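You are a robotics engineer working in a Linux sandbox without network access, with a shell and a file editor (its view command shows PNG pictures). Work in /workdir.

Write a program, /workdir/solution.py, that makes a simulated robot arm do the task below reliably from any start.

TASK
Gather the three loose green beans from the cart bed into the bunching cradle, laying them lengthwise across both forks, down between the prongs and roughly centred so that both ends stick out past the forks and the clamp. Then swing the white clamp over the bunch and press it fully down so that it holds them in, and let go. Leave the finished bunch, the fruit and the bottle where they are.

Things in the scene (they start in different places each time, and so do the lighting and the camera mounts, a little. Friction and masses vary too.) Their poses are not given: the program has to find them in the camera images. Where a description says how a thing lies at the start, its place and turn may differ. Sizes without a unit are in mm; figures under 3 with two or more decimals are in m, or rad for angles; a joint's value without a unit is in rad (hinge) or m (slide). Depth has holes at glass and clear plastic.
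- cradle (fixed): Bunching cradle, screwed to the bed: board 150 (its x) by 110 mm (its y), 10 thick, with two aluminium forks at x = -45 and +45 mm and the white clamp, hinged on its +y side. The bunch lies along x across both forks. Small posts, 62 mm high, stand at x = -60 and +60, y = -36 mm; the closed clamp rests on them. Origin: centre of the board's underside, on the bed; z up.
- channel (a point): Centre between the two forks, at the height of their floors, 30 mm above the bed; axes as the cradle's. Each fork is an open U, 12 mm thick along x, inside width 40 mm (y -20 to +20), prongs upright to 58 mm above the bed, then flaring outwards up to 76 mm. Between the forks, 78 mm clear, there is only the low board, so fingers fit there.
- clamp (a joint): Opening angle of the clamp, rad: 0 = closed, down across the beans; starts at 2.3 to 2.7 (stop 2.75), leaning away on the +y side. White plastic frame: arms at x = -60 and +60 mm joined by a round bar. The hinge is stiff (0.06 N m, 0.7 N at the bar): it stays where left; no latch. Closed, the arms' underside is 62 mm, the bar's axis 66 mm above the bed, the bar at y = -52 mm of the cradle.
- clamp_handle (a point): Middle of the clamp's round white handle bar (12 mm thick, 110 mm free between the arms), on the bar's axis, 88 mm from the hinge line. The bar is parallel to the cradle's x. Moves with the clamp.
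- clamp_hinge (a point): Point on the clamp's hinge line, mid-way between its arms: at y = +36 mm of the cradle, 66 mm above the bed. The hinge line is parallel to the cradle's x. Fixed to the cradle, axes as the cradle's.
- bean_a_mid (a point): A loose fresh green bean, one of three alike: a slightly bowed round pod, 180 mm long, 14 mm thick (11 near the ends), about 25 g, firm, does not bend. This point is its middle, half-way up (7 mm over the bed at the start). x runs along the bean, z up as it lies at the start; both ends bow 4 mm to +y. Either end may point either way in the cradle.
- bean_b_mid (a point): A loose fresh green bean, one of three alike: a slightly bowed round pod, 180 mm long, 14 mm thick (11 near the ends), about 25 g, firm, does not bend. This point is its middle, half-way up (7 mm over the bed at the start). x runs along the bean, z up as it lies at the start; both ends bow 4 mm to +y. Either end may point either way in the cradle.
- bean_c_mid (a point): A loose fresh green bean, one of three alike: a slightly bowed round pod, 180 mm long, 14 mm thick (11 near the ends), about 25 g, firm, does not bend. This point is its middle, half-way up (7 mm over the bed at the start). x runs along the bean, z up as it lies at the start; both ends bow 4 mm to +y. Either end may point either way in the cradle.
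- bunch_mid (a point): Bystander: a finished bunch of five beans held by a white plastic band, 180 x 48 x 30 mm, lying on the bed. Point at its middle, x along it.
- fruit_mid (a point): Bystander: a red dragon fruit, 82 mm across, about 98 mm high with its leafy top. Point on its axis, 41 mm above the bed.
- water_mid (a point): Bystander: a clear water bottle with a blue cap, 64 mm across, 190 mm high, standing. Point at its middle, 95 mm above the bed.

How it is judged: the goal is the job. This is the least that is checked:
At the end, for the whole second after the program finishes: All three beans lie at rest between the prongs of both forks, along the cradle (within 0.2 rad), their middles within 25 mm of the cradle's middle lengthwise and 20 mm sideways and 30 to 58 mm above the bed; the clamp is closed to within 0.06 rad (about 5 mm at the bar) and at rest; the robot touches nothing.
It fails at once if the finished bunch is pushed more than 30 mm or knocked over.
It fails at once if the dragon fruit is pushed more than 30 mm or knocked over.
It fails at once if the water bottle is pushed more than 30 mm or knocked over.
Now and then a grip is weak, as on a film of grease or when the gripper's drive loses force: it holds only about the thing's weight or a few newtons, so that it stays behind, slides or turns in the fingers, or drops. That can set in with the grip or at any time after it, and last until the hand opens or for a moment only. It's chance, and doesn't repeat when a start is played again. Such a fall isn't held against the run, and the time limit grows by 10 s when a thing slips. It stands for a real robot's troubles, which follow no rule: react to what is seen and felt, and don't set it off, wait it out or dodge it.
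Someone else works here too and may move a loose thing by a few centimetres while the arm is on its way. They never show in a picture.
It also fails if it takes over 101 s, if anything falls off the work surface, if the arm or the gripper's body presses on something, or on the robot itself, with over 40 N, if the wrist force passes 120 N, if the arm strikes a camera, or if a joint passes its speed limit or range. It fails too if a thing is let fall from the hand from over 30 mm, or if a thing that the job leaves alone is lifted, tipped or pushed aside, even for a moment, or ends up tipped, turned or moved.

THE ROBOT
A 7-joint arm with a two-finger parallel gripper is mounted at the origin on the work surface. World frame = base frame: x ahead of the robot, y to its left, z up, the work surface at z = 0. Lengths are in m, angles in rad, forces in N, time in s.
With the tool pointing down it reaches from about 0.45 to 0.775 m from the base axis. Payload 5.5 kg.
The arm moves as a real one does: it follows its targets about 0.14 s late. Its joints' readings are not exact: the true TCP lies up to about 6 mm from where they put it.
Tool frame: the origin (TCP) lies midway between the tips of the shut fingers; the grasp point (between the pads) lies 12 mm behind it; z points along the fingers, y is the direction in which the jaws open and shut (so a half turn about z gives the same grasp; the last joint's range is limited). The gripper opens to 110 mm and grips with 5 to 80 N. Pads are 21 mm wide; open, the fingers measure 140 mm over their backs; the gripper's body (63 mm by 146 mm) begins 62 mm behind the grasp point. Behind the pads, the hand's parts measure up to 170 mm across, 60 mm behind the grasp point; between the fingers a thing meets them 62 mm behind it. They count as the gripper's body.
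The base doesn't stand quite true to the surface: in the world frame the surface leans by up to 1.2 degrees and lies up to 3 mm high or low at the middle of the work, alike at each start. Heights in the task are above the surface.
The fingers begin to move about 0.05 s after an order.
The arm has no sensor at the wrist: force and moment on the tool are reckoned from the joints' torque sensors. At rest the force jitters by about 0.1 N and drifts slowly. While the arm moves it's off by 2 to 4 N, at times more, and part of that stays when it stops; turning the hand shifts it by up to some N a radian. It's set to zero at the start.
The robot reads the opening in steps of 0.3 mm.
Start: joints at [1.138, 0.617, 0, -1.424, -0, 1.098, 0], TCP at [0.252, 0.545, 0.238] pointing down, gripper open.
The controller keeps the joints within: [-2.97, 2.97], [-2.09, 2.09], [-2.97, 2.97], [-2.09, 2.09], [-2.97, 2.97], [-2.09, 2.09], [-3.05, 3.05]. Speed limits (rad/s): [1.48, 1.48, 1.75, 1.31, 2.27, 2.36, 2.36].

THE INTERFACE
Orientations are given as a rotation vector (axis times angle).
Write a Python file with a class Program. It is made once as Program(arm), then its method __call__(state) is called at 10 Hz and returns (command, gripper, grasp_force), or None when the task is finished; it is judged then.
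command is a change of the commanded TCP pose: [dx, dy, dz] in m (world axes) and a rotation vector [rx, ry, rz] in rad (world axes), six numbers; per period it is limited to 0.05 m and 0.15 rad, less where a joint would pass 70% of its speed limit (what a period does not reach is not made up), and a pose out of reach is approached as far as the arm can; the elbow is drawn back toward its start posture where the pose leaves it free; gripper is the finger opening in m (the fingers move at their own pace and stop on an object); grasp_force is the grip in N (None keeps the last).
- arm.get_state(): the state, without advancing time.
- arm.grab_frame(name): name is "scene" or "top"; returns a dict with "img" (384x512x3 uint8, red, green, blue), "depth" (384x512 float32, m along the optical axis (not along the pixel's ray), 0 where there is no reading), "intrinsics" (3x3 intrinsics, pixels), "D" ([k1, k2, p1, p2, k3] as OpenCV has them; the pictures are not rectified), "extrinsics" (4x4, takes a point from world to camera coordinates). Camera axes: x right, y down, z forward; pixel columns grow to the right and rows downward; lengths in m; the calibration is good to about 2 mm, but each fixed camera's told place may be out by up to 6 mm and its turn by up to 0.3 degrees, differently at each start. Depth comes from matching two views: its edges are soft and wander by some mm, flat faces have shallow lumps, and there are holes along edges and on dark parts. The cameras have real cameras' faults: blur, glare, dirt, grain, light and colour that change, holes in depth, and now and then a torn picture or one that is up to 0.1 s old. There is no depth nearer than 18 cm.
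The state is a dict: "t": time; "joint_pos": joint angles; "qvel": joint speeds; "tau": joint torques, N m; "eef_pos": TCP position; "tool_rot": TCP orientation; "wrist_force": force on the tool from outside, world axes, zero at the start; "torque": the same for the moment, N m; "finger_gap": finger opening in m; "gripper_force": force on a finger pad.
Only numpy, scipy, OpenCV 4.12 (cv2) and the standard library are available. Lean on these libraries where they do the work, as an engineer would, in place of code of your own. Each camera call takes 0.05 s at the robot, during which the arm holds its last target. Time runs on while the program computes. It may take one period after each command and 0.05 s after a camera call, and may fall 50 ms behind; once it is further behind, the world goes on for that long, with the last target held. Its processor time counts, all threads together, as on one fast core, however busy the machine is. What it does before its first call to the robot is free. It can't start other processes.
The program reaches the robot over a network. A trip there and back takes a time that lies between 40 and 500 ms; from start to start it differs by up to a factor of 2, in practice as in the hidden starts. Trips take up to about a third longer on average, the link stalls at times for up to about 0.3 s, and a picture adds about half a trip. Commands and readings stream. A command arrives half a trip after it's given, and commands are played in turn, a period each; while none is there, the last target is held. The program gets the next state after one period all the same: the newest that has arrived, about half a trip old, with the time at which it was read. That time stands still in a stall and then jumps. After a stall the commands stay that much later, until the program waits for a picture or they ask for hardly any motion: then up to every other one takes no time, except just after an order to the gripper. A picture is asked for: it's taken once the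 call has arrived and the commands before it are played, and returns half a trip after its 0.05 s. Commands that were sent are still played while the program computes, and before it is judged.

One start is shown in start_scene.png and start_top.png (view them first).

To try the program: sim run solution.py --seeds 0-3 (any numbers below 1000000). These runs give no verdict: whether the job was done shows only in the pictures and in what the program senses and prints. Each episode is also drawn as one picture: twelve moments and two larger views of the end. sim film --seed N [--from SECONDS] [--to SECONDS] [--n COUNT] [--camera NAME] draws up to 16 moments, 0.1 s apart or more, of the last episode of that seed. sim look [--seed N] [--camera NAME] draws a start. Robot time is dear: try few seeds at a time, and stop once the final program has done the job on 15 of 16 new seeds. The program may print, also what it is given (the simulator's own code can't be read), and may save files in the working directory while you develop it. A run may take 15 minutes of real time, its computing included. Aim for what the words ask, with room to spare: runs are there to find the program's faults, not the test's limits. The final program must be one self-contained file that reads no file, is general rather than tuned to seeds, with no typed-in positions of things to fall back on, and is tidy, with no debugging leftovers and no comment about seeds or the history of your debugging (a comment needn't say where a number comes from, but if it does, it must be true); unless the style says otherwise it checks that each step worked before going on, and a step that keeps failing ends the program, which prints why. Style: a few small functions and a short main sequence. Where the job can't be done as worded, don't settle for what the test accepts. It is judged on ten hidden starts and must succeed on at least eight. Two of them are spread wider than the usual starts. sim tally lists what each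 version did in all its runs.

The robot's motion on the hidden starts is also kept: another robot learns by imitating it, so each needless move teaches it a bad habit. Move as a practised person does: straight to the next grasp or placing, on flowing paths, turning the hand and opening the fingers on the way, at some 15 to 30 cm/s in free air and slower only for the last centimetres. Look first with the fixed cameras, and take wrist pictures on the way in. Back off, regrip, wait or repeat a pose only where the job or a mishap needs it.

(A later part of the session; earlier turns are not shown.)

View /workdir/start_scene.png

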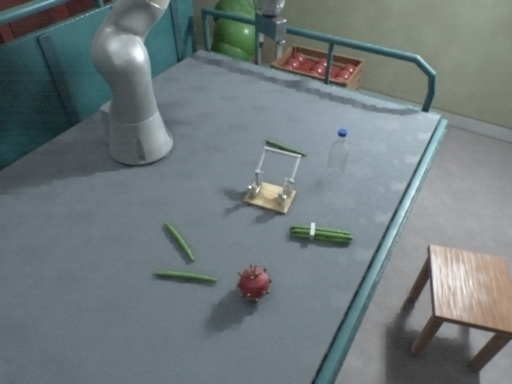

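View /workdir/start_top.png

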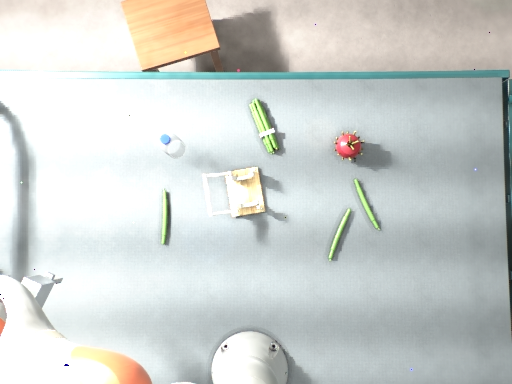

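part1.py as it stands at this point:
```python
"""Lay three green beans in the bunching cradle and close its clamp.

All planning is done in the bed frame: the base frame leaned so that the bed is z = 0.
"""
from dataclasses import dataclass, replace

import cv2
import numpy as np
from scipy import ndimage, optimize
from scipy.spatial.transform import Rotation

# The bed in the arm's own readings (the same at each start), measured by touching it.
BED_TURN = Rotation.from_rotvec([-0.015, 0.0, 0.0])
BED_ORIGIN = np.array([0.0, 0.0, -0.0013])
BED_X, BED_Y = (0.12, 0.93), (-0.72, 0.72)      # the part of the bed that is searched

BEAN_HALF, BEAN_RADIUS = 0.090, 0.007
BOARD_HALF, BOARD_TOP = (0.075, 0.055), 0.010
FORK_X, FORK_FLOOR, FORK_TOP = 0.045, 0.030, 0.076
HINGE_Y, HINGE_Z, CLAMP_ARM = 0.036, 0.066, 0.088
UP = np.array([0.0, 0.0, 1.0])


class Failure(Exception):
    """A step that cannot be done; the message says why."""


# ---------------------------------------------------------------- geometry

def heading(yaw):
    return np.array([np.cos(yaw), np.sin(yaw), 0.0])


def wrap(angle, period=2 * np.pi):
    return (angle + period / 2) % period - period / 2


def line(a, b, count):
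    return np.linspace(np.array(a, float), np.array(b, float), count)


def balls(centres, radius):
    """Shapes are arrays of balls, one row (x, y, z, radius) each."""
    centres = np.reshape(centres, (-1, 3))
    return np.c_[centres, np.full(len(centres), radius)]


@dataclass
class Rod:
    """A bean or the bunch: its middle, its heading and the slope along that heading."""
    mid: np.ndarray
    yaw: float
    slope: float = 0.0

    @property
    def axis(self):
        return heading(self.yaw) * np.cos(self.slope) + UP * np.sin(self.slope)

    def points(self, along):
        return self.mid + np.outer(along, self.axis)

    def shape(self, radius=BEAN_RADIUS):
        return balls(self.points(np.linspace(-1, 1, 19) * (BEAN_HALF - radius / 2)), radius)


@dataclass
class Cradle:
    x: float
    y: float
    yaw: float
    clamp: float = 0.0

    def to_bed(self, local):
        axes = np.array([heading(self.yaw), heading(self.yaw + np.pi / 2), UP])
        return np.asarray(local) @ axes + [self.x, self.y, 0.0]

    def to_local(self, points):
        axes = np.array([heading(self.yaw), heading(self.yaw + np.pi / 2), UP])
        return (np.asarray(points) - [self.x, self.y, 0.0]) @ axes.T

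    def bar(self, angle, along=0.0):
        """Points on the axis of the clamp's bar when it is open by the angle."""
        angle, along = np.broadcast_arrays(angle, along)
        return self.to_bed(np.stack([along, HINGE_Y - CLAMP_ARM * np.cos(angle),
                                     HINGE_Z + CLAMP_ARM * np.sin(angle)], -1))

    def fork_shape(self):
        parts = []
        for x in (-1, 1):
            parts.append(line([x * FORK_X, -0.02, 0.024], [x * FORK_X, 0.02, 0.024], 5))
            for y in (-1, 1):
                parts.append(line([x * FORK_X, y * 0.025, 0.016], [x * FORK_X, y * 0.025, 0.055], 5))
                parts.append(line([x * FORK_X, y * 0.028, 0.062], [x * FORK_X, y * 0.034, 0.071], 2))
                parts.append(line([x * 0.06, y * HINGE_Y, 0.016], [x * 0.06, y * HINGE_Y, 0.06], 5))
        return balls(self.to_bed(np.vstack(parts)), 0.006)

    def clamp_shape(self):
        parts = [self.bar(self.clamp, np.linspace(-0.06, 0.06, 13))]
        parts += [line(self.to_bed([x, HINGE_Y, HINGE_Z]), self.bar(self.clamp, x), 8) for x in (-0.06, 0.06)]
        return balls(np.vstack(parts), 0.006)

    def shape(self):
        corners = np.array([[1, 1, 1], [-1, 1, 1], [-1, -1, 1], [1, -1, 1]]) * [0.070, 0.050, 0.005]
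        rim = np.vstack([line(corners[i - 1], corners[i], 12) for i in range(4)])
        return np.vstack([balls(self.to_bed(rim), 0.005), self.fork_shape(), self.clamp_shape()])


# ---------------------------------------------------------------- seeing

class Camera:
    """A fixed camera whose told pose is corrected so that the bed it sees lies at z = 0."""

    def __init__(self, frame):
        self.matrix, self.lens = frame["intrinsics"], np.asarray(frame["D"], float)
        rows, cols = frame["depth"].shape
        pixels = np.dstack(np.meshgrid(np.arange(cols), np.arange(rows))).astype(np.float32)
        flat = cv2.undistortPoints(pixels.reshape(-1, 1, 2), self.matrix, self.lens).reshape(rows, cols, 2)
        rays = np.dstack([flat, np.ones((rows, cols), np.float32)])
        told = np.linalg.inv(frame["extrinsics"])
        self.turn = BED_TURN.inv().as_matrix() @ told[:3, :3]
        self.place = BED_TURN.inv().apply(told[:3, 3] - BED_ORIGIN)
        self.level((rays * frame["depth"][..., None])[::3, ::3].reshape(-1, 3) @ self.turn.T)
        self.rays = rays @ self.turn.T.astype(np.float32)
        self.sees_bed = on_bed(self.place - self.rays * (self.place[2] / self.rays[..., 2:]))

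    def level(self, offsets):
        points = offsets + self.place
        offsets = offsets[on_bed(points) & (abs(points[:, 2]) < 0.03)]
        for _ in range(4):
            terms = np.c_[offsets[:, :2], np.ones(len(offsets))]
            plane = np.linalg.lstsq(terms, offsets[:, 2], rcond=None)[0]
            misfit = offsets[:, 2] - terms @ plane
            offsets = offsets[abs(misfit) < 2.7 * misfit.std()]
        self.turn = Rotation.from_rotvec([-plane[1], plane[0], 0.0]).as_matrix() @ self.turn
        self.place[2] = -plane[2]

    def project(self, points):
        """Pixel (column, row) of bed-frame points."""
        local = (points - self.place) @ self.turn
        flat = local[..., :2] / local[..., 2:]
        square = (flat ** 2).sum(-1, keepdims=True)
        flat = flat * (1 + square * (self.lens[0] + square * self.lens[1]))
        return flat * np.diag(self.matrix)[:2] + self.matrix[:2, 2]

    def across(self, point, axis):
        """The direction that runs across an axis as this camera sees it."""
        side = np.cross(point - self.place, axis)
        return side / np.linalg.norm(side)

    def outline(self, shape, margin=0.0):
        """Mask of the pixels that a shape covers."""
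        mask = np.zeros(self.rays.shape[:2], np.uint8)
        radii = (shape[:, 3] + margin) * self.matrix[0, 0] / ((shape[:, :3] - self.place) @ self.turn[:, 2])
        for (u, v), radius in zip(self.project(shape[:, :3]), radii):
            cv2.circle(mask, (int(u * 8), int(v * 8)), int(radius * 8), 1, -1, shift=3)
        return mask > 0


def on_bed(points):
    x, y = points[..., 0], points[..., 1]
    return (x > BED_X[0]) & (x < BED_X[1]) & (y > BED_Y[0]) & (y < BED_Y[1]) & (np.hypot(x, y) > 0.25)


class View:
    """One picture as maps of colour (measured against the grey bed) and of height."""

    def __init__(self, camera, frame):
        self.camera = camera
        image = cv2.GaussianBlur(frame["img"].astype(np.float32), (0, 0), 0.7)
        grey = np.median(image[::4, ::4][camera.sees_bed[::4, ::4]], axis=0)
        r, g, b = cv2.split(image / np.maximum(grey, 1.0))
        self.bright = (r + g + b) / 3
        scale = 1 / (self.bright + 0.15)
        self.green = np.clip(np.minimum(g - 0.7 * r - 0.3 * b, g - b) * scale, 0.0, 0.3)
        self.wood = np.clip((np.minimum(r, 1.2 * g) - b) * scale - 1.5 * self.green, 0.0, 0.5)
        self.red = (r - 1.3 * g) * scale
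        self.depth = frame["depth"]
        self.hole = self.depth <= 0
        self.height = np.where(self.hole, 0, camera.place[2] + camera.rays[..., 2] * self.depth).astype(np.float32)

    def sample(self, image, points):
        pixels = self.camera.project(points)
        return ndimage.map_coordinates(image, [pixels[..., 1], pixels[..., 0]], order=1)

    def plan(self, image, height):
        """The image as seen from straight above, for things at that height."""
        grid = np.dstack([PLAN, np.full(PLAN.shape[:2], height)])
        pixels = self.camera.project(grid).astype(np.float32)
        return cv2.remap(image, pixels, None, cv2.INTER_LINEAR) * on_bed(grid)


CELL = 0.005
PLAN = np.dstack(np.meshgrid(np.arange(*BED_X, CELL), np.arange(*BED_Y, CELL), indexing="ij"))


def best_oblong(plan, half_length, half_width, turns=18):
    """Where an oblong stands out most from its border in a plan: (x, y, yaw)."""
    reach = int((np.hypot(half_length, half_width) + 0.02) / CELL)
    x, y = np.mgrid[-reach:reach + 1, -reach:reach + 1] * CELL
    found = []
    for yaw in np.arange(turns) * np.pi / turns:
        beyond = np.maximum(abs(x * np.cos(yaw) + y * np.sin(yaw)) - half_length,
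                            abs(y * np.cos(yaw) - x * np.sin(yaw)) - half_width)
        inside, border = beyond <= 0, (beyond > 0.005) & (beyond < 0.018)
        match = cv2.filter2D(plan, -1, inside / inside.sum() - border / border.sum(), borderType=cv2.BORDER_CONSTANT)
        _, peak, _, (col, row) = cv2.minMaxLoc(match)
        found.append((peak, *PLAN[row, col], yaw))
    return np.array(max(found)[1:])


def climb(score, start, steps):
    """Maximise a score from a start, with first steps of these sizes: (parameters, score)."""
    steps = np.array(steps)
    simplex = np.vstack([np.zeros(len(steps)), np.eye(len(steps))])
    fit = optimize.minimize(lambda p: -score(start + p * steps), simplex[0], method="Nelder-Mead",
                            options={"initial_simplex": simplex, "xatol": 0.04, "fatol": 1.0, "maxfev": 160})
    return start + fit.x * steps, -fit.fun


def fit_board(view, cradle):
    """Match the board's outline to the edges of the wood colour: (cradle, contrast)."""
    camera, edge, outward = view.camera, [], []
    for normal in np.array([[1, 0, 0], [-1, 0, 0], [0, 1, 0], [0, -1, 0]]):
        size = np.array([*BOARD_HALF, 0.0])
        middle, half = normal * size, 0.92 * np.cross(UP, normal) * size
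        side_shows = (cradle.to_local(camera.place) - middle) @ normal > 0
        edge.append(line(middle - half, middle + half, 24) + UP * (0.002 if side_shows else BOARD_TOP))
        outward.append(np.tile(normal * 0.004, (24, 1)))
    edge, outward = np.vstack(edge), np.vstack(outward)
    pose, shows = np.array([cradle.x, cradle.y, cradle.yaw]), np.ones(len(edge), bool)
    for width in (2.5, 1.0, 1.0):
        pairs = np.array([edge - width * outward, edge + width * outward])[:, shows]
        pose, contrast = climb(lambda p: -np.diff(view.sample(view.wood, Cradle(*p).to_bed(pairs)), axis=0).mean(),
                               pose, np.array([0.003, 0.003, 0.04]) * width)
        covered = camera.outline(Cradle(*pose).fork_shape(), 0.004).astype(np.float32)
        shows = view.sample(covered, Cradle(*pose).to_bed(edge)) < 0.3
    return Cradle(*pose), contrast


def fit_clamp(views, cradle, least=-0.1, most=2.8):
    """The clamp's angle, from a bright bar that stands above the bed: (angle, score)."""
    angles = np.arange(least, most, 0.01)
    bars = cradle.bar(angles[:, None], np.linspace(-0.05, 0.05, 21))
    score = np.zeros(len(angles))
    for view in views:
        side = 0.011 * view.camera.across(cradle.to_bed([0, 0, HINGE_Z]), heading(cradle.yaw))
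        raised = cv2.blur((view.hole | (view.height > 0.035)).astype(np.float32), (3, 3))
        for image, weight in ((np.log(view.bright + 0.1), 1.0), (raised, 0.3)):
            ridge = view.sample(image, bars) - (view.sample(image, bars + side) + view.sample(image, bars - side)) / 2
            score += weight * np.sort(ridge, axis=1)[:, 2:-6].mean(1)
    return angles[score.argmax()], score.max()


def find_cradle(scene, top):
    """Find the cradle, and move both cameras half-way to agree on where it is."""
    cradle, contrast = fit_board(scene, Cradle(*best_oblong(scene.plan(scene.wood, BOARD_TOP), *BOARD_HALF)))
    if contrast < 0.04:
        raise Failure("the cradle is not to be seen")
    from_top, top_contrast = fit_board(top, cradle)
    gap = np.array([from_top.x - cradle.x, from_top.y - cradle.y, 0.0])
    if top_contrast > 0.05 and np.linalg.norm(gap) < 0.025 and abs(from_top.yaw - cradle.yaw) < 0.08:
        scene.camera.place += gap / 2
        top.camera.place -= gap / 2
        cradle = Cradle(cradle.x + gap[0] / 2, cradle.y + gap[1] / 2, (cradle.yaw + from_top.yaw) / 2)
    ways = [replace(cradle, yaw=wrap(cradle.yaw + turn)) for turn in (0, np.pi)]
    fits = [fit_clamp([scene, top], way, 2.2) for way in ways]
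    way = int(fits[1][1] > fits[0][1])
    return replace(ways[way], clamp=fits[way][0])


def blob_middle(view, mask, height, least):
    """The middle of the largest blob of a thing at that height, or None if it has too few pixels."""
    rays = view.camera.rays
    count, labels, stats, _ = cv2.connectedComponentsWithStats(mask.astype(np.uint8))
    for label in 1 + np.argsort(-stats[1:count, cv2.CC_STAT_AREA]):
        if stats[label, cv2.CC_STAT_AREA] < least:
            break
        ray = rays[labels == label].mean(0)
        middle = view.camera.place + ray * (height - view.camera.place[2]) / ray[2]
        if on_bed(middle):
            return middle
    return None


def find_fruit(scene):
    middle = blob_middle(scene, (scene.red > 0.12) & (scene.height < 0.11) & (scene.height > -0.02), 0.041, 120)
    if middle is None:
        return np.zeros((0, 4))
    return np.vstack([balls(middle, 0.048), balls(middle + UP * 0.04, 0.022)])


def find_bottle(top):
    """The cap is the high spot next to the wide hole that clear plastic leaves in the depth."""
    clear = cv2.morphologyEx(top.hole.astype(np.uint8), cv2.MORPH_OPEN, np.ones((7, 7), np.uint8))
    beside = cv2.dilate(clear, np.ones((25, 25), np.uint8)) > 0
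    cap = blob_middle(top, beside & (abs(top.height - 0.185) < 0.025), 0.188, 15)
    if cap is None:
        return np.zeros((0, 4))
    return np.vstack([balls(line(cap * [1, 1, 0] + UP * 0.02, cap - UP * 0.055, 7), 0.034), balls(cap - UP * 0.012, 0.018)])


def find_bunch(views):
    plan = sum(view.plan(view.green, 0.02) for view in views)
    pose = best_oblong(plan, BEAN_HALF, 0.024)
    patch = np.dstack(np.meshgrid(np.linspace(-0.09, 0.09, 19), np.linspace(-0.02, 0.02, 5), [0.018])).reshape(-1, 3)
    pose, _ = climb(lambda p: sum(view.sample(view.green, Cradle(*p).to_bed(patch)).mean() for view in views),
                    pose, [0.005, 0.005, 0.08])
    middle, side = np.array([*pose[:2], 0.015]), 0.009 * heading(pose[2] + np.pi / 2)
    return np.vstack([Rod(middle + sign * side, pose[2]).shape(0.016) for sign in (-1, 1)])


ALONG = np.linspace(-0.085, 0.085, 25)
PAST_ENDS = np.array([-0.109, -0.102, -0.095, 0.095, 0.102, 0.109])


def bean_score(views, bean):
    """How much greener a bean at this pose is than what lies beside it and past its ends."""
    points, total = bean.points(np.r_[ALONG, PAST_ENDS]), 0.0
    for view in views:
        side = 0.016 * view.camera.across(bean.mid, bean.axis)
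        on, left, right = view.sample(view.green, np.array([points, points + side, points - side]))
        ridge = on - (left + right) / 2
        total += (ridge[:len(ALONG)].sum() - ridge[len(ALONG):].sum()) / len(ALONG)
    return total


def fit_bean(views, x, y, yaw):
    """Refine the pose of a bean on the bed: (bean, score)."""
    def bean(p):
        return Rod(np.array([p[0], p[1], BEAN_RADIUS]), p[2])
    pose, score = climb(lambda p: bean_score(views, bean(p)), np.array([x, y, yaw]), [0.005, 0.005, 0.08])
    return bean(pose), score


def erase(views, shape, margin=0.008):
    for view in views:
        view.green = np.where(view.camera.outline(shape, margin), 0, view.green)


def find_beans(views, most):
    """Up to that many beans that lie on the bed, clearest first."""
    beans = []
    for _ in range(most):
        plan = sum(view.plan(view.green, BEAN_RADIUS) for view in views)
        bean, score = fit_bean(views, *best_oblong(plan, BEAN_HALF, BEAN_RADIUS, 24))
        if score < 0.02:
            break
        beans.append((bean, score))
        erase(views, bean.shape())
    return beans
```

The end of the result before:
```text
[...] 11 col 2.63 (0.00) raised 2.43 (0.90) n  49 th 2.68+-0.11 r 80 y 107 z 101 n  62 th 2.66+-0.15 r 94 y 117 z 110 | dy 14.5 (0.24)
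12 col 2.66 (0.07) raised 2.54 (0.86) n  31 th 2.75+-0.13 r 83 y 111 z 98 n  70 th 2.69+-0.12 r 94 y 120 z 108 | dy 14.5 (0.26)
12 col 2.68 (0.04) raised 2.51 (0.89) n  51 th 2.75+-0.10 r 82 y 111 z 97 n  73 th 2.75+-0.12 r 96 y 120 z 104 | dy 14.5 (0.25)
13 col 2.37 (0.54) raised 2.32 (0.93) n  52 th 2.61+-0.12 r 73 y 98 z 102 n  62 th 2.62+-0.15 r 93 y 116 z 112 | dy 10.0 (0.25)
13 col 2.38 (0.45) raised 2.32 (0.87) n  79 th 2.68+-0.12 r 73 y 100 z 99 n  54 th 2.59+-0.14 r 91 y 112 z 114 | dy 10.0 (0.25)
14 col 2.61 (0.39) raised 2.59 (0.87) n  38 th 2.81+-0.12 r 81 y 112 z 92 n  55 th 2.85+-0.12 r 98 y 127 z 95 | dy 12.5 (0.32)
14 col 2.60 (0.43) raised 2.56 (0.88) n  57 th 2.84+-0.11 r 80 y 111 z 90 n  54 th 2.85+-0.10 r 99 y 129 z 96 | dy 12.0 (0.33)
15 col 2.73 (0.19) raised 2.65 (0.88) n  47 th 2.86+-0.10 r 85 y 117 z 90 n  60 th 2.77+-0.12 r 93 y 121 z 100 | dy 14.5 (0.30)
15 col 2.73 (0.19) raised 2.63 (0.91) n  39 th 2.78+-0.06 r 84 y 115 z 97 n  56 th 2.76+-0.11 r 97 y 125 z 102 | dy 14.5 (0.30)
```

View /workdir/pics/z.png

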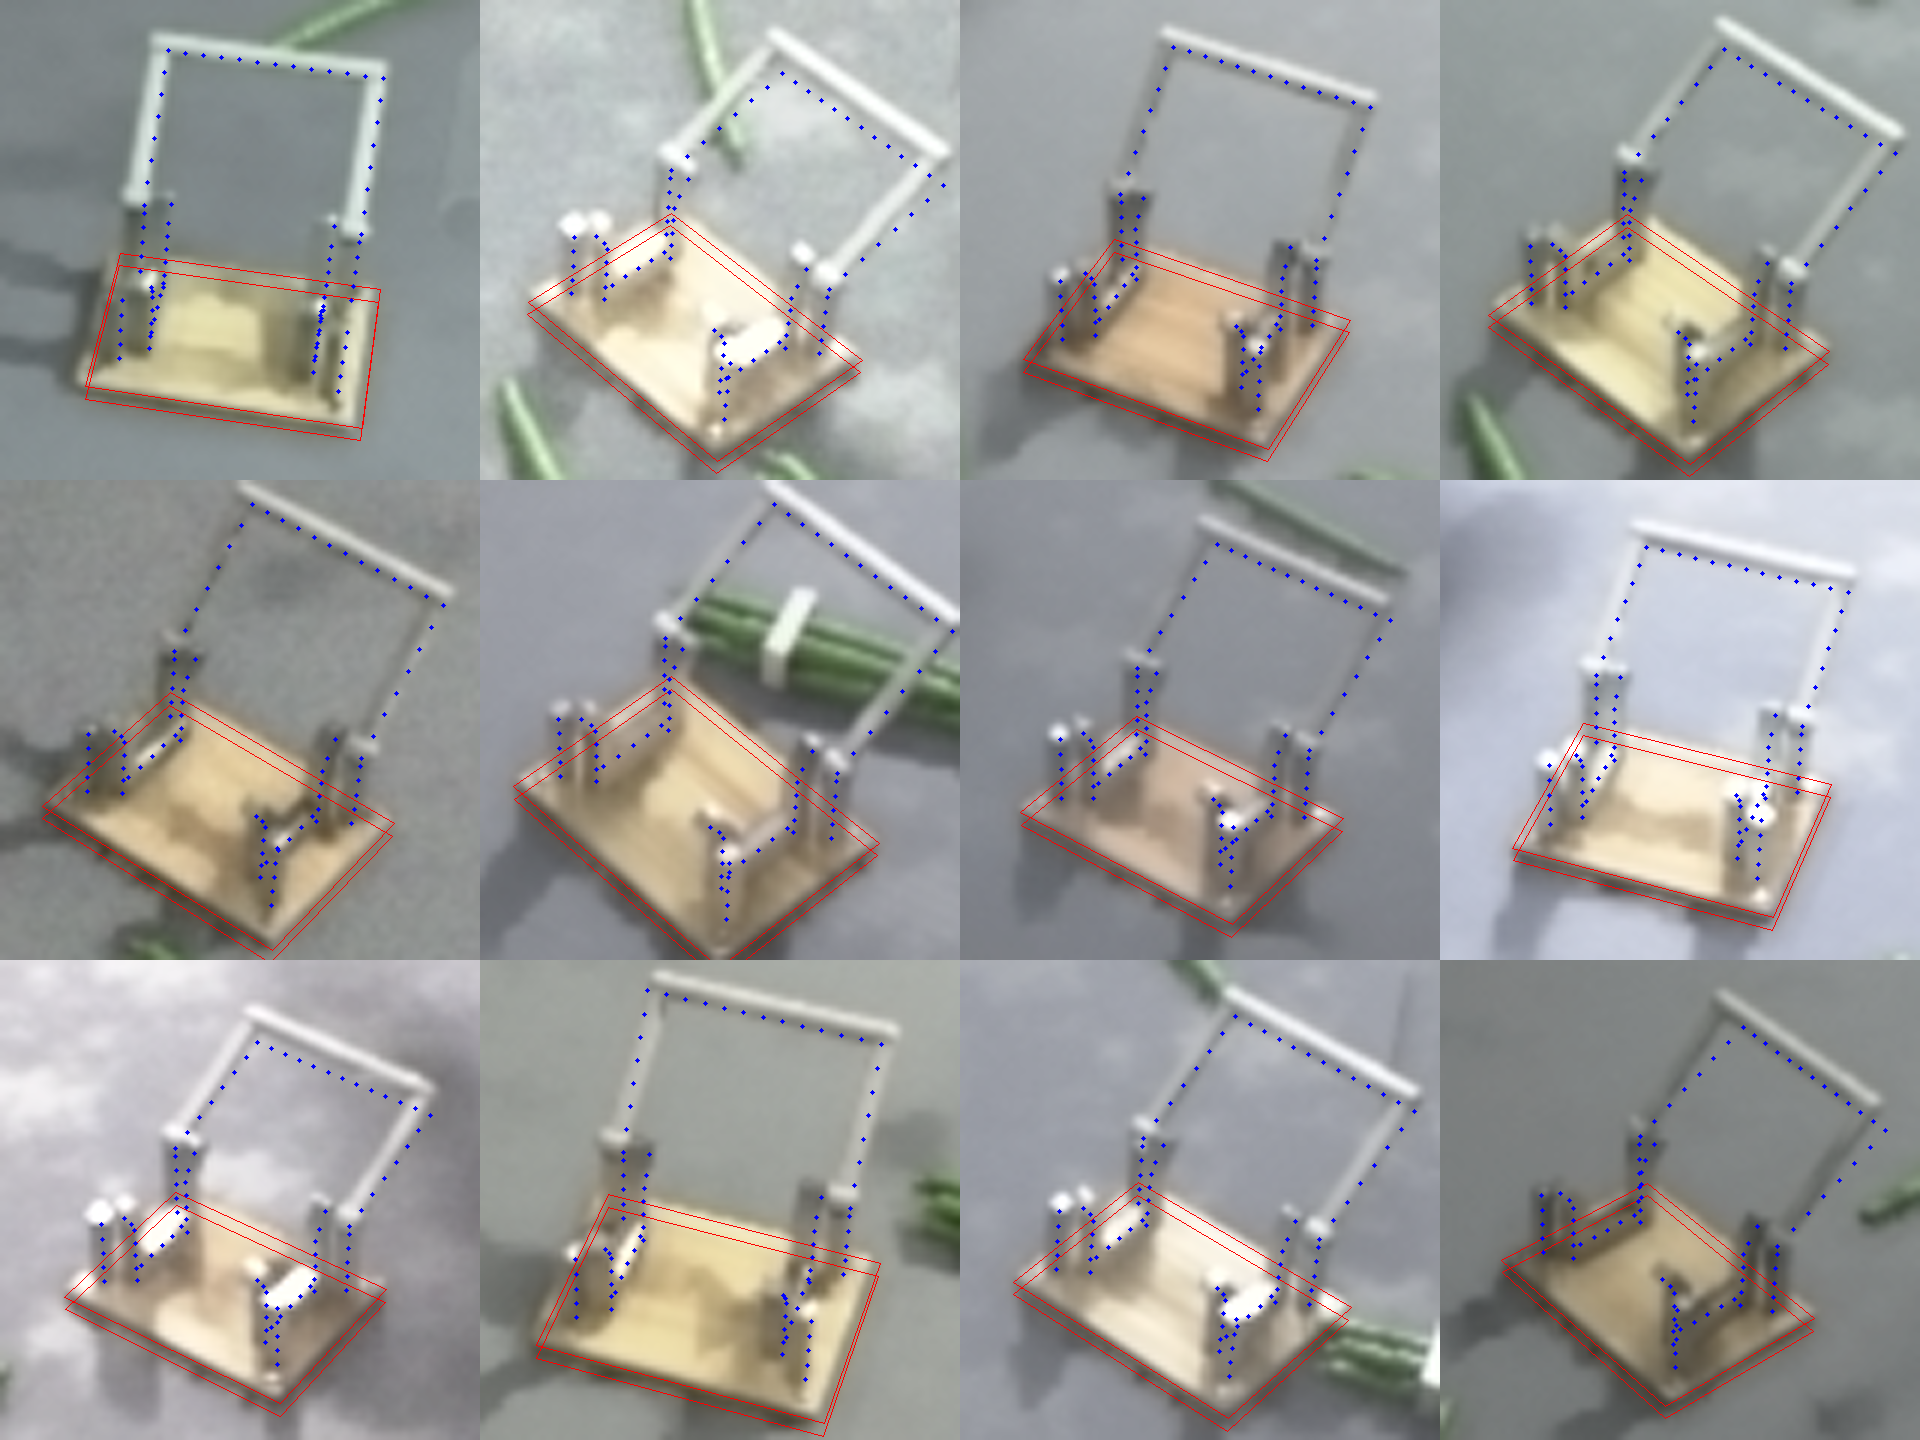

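```bash
cd /workdir; cat > off3.py <<'E'
import pickle,glob,cv2,numpy as np
fs=sorted(glob.glob('data/cap_*'))
def gm(a):
    a=cv2.GaussianBlur(a,(0,0),1.0); return np.hypot(cv2.Sobel(a,-1,1,0),cv2.Sobel(a,-1,0,1))
def sh(a,b,box):
    u0,v0,u1,v1=box
    m=cv2.matchTemplate(a[v0-4:v1+4,u0-4:u1+4],b[v0:v1,u0:u1],cv2.TM_CCOEFF_NORMED)
    m=cv2.resize(m,None,fx=11,fy=11,interpolation=cv2.INTER_CUBIC); _,_,_,l=cv2.minMaxLoc(m); return (np.array(l)-49)/11
for c,boxes in((1,[(230,240,300,320),(410,230,505,375),(190,10,380,90),(40,10,150,130)]),(0,[(310,115,385,180),(110,6,230,80),(5,300,160,378),(230,85,310,165)])):
  R=[]
  for fn in fs:
    im=pickle.load(open(fn,'rb'))[1][c]['img'].astype(np.float32)
    y,cr,cb=cv2.split(cv2.cvtColor(im,cv2.COLOR_RGB2YCrCb)); r,g,b=cv2.split(im)
    R.append([np.r_[sh(np.hypot(gm(cr),gm(cb)),gm(y),bx),sh(gm(r),gm(g),bx),sh(gm(b),gm(g),bx)] for bx in boxes])
  print(c,'\n',np.median(R,0).round(2),'\n',np.std(R,0).round(2))
fr=pickle.load(open(fs[0],'rb'))[1]
o=[]
for f,(u,v) in((fr[1],(290,190)),(fr[1],(335,145)),(fr[0],(230,180)),(fr[0],(175,145))):
    y=cv2.cvtColor(f['img'][v-30:v+30,u-30:u+30],cv2.COLOR_RGB2YCrCb)
    o.append(np.vstack([cv2.resize(cv2.normalize(y[...,i],None,0,255,cv2.NORM_MINMAX),None,fx=7,fy=7,interpolation=0) for i in(0,2)]))
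cv2.imwrite('pics/z.png',np.hstack(o))
E
python3 off3.py
```

View /workdir/pics/z.png

```text
1 
 [[ 0.73 -3.18 -0.09  0.18  0.09 -0.18]
 [-0.27 -0.59  0.    0.09 -0.09 -0.09]
 [ 0.64 -2.14  0.09  0.   -0.09  0.  ]
 [ 0.36 -1.36  0.   -0.09  0.09  0.09]] 
 [[1.36 1.63 0.12 0.14 0.05 0.04]
 [0.45 0.65 0.04 0.   0.   0.  ]
 [0.4  0.33 0.06 0.04 0.02 0.02]
 [0.63 0.56 0.06 0.06 0.   0.03]]
0 
 [[-0.14 -0.09  0.36  0.   -0.18 -0.09]
 [ 0.23 -0.14  0.27  0.   -0.14  0.  ]
 [-0.32  0.36 -0.09 -0.09  0.09  0.  ]
 [-4.36 -0.27 -0.09  0.   -0.18  0.  ]] 
 [[1.95 1.07 0.28 0.25 0.11 0.09]
 [0.21 0.28 0.15 0.11 0.13 0.07]
 [0.33 0.37 0.17 0.19 0.16 0.15]
 [2.07 0.83 0.07 0.12 0.1  0.12]]
```

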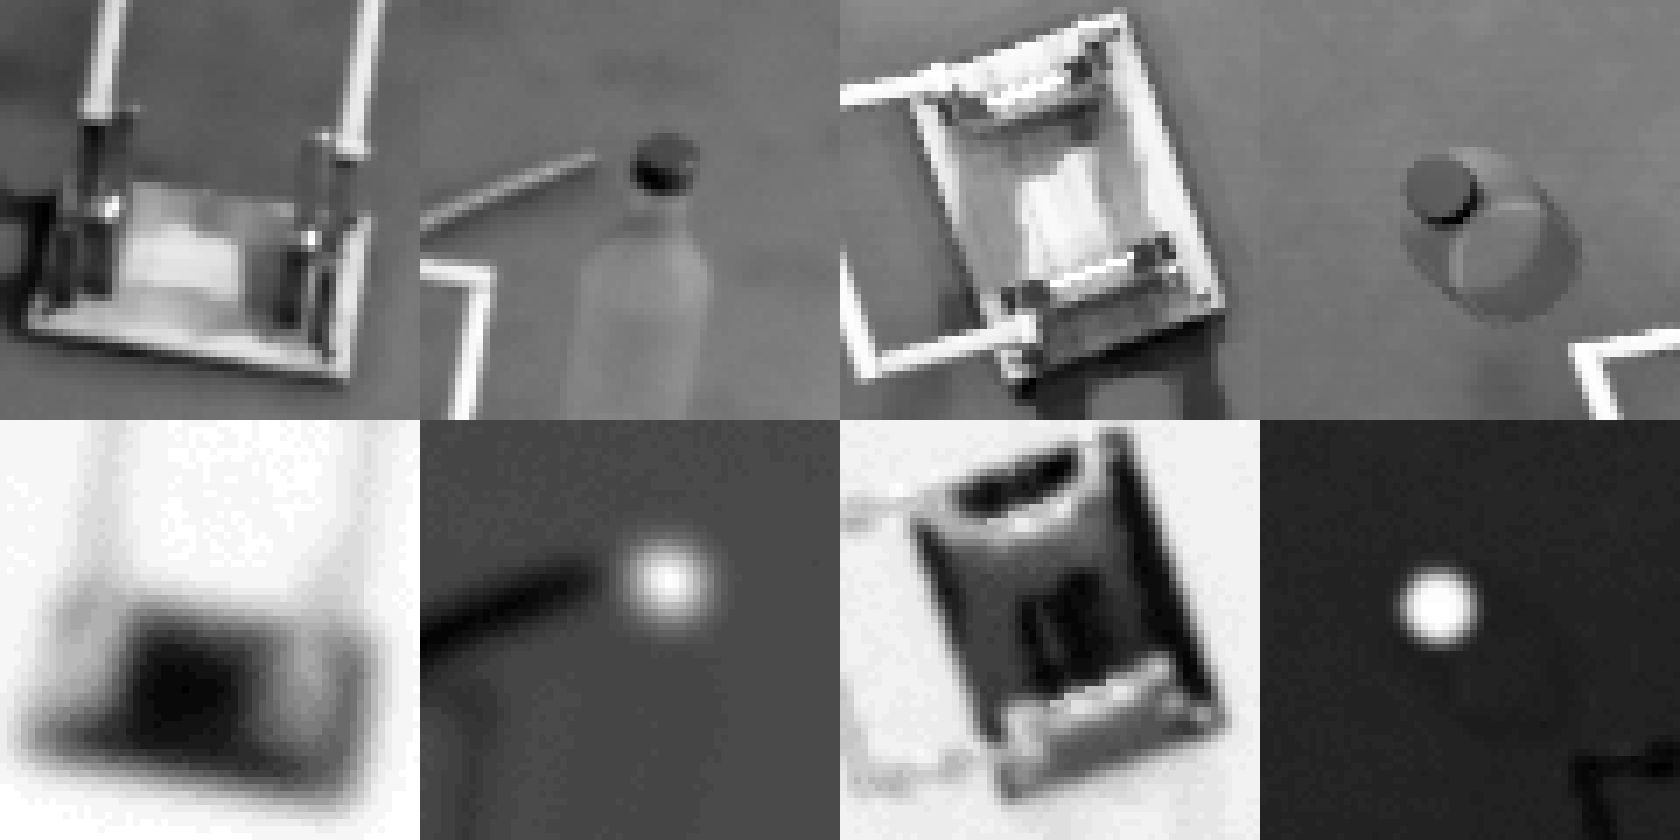

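```bash
cd /workdir; python3 - <<'E'
s=open('part1.py').read()
s=s.replace("""        self.bright = (r + g + b) / 3
        scale = 1 / (self.bright + 0.15)
""","""        self.bright = (r + g + b) / 3
        scale = 1 / (cv2.GaussianBlur(self.bright, (0, 0), 2.5) + 0.15)     # colour is blurrier than brightness
""")
a=s.index("def fit_board"); b=s.index("def find_cradle")
s=s[:a]+'''def fit_board(view, cradle):
    """Match the board's top face to edges of wood colour, then of brightness: (cradle, contrast)."""
    size = np.array([*BOARD_HALF, 0.0])
    normals = np.array([[1, 0, 0], [-1, 0, 0], [0, 1, 0], [0, -1, 0]])
    edge = np.vstack([line((n - 0.92 * np.cross(UP, n)) * size, (n + 0.92 * np.cross(UP, n)) * size, 24)
                      for n in normals]) + UP * BOARD_TOP
    outward = np.repeat(normals, 24, axis=0)
    pose, shows = np.array([cradle.x, cradle.y, cradle.yaw]), np.ones(len(edge), bool)
    sharp = view.wood + 0.5 * np.log(view.bright + 0.1)
    for image, width in ((view.wood, 0.010), (sharp, 0.005), (sharp, 0.003)):
        pairs = np.array([edge + width * outward, edge - width * outward])[:, shows]
        pose, contrast = climb(lambda p: np.diff(view.sample(image, Cradle(*p).to_bed(pairs)), axis=0).mean(),
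                               pose, np.array([0.7, 0.7, 8.0]) * width)
        covered = view.camera.outline(Cradle(*pose).fork_shape(), 0.002).astype(np.float32)
        shows = view.sample(covered, Cradle(*pose).to_bed(edge)) < 0.3
    return Cradle(*pose), contrast


'''+s[s.index("def fit_clamp"):]
open('part1.py','w').write(s)
E
OMP_NUM_THREADS=1 python3 off2.py | sed 's/n .*|/|/';OMP_NUM_THREADS=1 python3 off.py
```

View /workdir/pics/z.png

```text
0 col 2.43 (0.55) raised 2.44 (0.88) | dy 7.5 (0.36)
0 col 2.43 (0.55) raised 2.37 (0.91) | dy 7.5 (0.36)
1 col 2.70 (0.05) raised 2.63 (0.90) | dy 10.0 (0.17)
1 col 2.71 (0.05) raised 2.72 (0.89) | dy 10.0 (0.22)
2 col 2.38 (0.13) raised 2.31 (0.86) | dy 9.5 (0.23)
2 col 2.38 (0.13) raised 2.31 (0.89) | dy 9.5 (0.23)
3 col 2.59 (0.56) raised 2.53 (0.86) | dy 8.5 (0.31)
3 col 2.61 (0.67) raised 2.56 (0.88) | dy 9.0 (0.32)
4 col 2.35 (0.17) raised 2.35 (0.87) | dy 7.0 (0.31)
4 col 2.35 (0.25) raised 2.37 (0.88) | dy 7.0 (0.32)
5 col 2.56 (0.71) raised 2.57 (0.93) | dy 6.5 (0.34)
5 col 2.57 (0.84) raised 2.54 (0.87) | dy 6.5 (0.31)
6 col 2.50 (0.09) raised 2.42 (0.88) | dy 11.0 (0.34)
6 col 2.50 (0.09) raised 2.44 (0.89) | dy 11.0 (0.34)
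7 col 2.74 (0.75) raised 2.69 (0.86) | dy 14.5 (0.12)
7 col 2.74 (0.82) raised 2.70 (0.86) | dy 14.5 (0.12)
8 col 2.83 (0.48) raised 2.67 (0.84) | dy 14.5 (0.25)
8 col 2.83 (0.51) raised 2.67 (0.80) | dy 14.5 (0.25)
9 col 2.00 (0.00) raised 2.63 (0.82) | dy 11.0 (0.23)
9 col 2.00 (0.00) raised 2.62 (0.83) | dy 11.0 (0.24)
10 col 2.59 (0.00) raised 2.52 (0.88) | dy 9.0 (0.30)
10 col 2.57 (0.05) raised 2.51 (0.88) | dy 8.5 (0.30)
11 col 2.55 (0.00) raised 2.40 (0.86) | dy 9.0 (0.26)
11 col 2.53 (0.00) raised 2.36 (0.90) | dy 9.0 (0.26)
12 col 2.52 (0.07) raised 2.43 (0.85) | dy 7.5 (0.27)
12 col 2.53 (0.04) raised 2.40 (0.89) | dy 8.0 (0.27)
13 col 2.36 (0.54) raised 2.31 (0.93) | dy 8.5 (0.25)
13 col 2.36 (0.46) raised 2.31 (0.87) | dy 8.5 (0.25)
14 col 2.58 (0.38) raised 2.56 (0.87) | dy 8.5 (0.33)
14 col 2.58 (0.43) raised 2.54 (0.88) | dy 9.0 (0.34)
15 col 2.57 (0.18) raised 2.52 (0.88) | dy 8.0 (0.33)
15 col 2.57 (0.18) raised 2.50 (0.91) | dy 8.0 (0.33)
0 cr 0.634 0.059  0.32 th 2.41/2.22/2.43 k 0.17 0.44 d  -2.2   3.0 -0.001 2 8 4 0.13/0.29 (  2  -1) 0.13/0.29 ( -2  -4) 0.06/0.29 (-12  -3)
0 cr 0.634 0.058  0.32 th 2.41/2.22/2.43 k 0.17 0.44 d  -3.3   1.5 -0.001 2 8 4 0.13/0.29 (  2  -1) 0.13/0.29 ( -1  -3) 0.06/0.28 ( -9  -2)
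0.04310245600000007 0.008927453999999946 0.06444547500000009 0.05657873099999988 0.28059180699999997
1 cr 0.647 0.032 -0.34 th 2.54/2.45/2.71 k 0.15 0.15 d   2.7   1.7  0.011 2 8 3 0.13/0.28 (  1  -1) 0.08/0.25 (  1  -2) 0.03/0.12 (  4  -1)
1 cr 0.646 0.033 -0.34 th 2.55/2.44/2.68 k 0.15 0.15 d   1.5   1.6  0.003 2 8 4 0.13/0.28 ( -0  -1) 0.08/0.25 (  1  -1) 0.04/0.12 (  3  -1)
2 cr 0.547 0.006  0.06 th 2.35/2.28/2.35 k 0.13 0.25 d   3.5   1.9 -0.004 2 8 4 0.11/0.29 (  0   3) 0.08/0.28 (  1   0) 0.05/0.17 ( -0  -0)
2 cr 0.547 0.006  0.06 th 2.36/2.28/2.37 k 0.12 0.25 d   3.1   2.0 -0.003 2 8 4 0.11/0.29 ( -1   3) 0.08/0.28 (  1   0) 0.05/0.17 ( -0  -0)
3 cr 0.620 -0.004 -0.29 th 2.57/2.40/2.57 k 0.19 0.45 d   1.7   2.5 -0.004 2 8 4 0.13/0.29 (  0  -1) 0.11/0.28 ( -0  -2) 0.08/0.28 (  0  -2)
3 cr 0.620 -0.005 -0.29 th 2.57/2.41/2.60 k 0.19 0.49 d   0.7   3.4 -0.005 2 8 4 0.13/0.29 ( -0  -1) 0.11/0.28 (  3  -2) 0.08/0.28 (  2  -2)
4 cr 0.653 -0.044 -0.15 th 2.35/2.37/2.35 k 0.19 0.34 d  -2.0   0.8 -0.004 2 8 4 0.15/0.29 ( -0   1) 0.13/0.28 (  3   1) 0.07/0.28 ( -3  -5)
4 cr 0.653 -0.045 -0.15 th 2.35/2.36/2.35 k 0.18 0.38 d  -1.9   0.8 -0.005 2 8 4 0.15/0.29 (  3   1) 0.13/0.29 ( -2   2) 0.07/0.29 ( -1  -6)
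5 cr 0.649 -0.120 -0.30 th 2.56/2.48/2.57 k 0.21 0.34 d   0.1   1.3 -0.005 2 8 4 0.12/0.29 (  2  -1) 0.13/0.29 ( -1   0) 0.05/0.28 (  7  -4)
5 cr 0.649 -0.119 -0.30 th 2.55/2.48/2.56 k 0.21 0.39 d  -0.9   1.8 -0.006 2 8 4 0.12/0.29 (  3  -1) 0.13/0.29 ( -0   0) 0.05/0.28 (  6  -4)
6 cr 0.562 0.112 -0.19 th 2.41/2.28/-0.03 k 0.14 0.21 d  -9.5  -2.1  0.002 2 8 4 0.11/0.29 ( -5  -2) 0.10/0.29 (  4   1) 0.03/0.22 ( -1   4)
6 cr 0.563 0.112 -0.19 th 2.41/2.28/-0.02 k 0.14 0.21 d  -8.3  -2.1  0.001 2 8 3 0.11/0.29 ( -7  -2) 0.10/0.29 (  3   2) 0.03/0.22 (  0   4)
7 cr 0.562 0.029  0.20 th 2.69/2.39/2.73 k 0.13 0.46 d  -1.2  -4.9 -0.002 2 8 4 0.12/0.30 ( -1  -1) 0.09/0.30 (  3  -0) 0.02/0.29 (  3  -1)
7 cr 0.561 0.029  0.20 th 2.70/2.39/2.74 k 0.13 0.51 d  -2.7  -5.0 -0.002 2 8 4 0.12/0.30 ( -2  -1) 0.09/0.30 (  2   0) 0.02/0.29 (  2  -1)
8 cr 0.487 0.043 -0.08 th 2.68/2.46/2.79 k 0.12 0.33 d   2.6  -1.6  0.003 2 8 4 0.08/0.29 (  0   1) 0.09/0.29 ( -1  -2) 0.06/0.29 ( -0   2)
8 cr 0.487 0.044 -0.09 th 2.69/2.45/2.79 k 0.12 0.35 d   2.5  -2.1  0.002 2 8 4 0.08/0.29 (  2  -0) 0.10/0.29 (  0  -2) 0.06/0.28 ( -1   1)
9 cr 0.652 -0.075 -2.96 th 2.72/2.72/1.57 k 0.18 0.08 d  10.1   2.2 -0.017 2 8 4 0.14/0.22 (  0  -0) 0.11/0.18 ( -5  -1) 0.05/0.12 ( -6   2)
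9 cr 0.647 -0.076 -2.95 th 2.72/2.72/1.55 k 0.18 0.04 d   9.5   2.7 -0.001 2 8 4 0.14/0.13 ( 10  -5) 0.11/0.11 (  3  -4) 0.05/0.06 ( -2  -4)
10 cr 0.662 0.072 -0.24 th 2.44/2.33/-0.10 k 0.17 0.10 d  -0.9  -3.7 -0.001 2 8 4 0.12/0.19 ( -5   2) 0.10/0.18 (  2   3) 0.05/0.10 (-11   3)
10 cr 0.662 0.073 -0.24 th 2.43/2.33/-0.10 k 0.17 0.17 d  -2.0  -2.8  0.005 2 8 4 0.10/0.29 ( -3  -0) 0.12/0.28 ( -3   0) 0.05/0.17 ( -6   1)
11 cr 0.502 0.083 -0.33 th 2.40/2.39/2.40 k 0.13 0.02 d  -2.3   4.0  0.008 2 8 4 0.11/0.04 (  2   4) 0.08/0.05 ( -0   5) 0.06/0.01 ( -1   5)
11 cr 0.502 0.083 -0.33 th 2.39/2.39/2.39 k 0.14 0.02 d   6.5   0.6  0.001 2 8 4 0.08/0.09 ( -5   2) 0.11/0.04 ( -7   5) 0.06/0.00 (  4   0)
12 cr 0.624 0.087 -0.23 th 2.43/2.33/0.07 k 0.13 0.16 d  -5.1  -1.7 -0.009 2 8 4 0.13/0.29 ( -1  -1) 0.11/0.29 (  2  -0) 0.08/0.24 (  1  -2)
12 cr 0.624 0.087 -0.23 th 2.41/2.32/0.09 k 0.13 0.15 d  -4.6  -2.7 -0.010 2 8 4 0.13/0.28 ( -3  -1) 0.11/0.28 (  2  -0) 0.08/0.23 (  1  -2)
13 cr 0.643 0.039 -0.17 th 2.36/2.33/2.36 k 0.17 0.38 d   1.6   1.9 -0.002 2 8 4 0.14/0.28 ( -1  -1) 0.10/0.28 ( -0  -2) 0.06/0.27 ( -2  -0)
13 cr 0.643 0.039 -0.17 th 2.35/2.33/2.35 k 0.17 0.35 d   2.4   2.3 -0.002 2 8 4 0.14/0.29 ( -1  -1) 0.10/0.28 (  0  -2) 0.06/0.26 ( -2  -1)
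14 cr 0.505 -0.101  0.25 th 2.53/2.30/2.57 k 0.14 0.35 d  -0.2   4.9  0.004 2 8 4 0.12/0.29 ( -1  -2) 0.14/0.29 ( -1  -3) 0.07/0.29 (  2  -2)
14 cr 0.505 -0.101  0.25 th 2.53/2.31/2.58 k 0.15 0.38 d  -0.6   4.5  0.006 2 8 4 0.12/0.29 ( -2  -2) 0.14/0.29 (  1  -3) 0.07/0.29 ( -1  -3)
15 cr 0.659 0.037 -0.32 th 2.49/2.36/2.57 k 0.14 0.20 d   1.4  -1.3 -0.001 2 8 4 0.10/0.28 ( -1  -2) 0.15/0.26 ( -6  -3) 0.05/0.22 ( -2   2)
15 cr 0.659 0.037 -0.32 th 2.49/2.36/2.58 k 0.14 0.20 d   1.9  -0.9 -0.002 2 8 3 0.10/0.28 ( -1  -3) 0.15/0.26 ( -6  -3) 0.05/0.22 ( -1   2)
```

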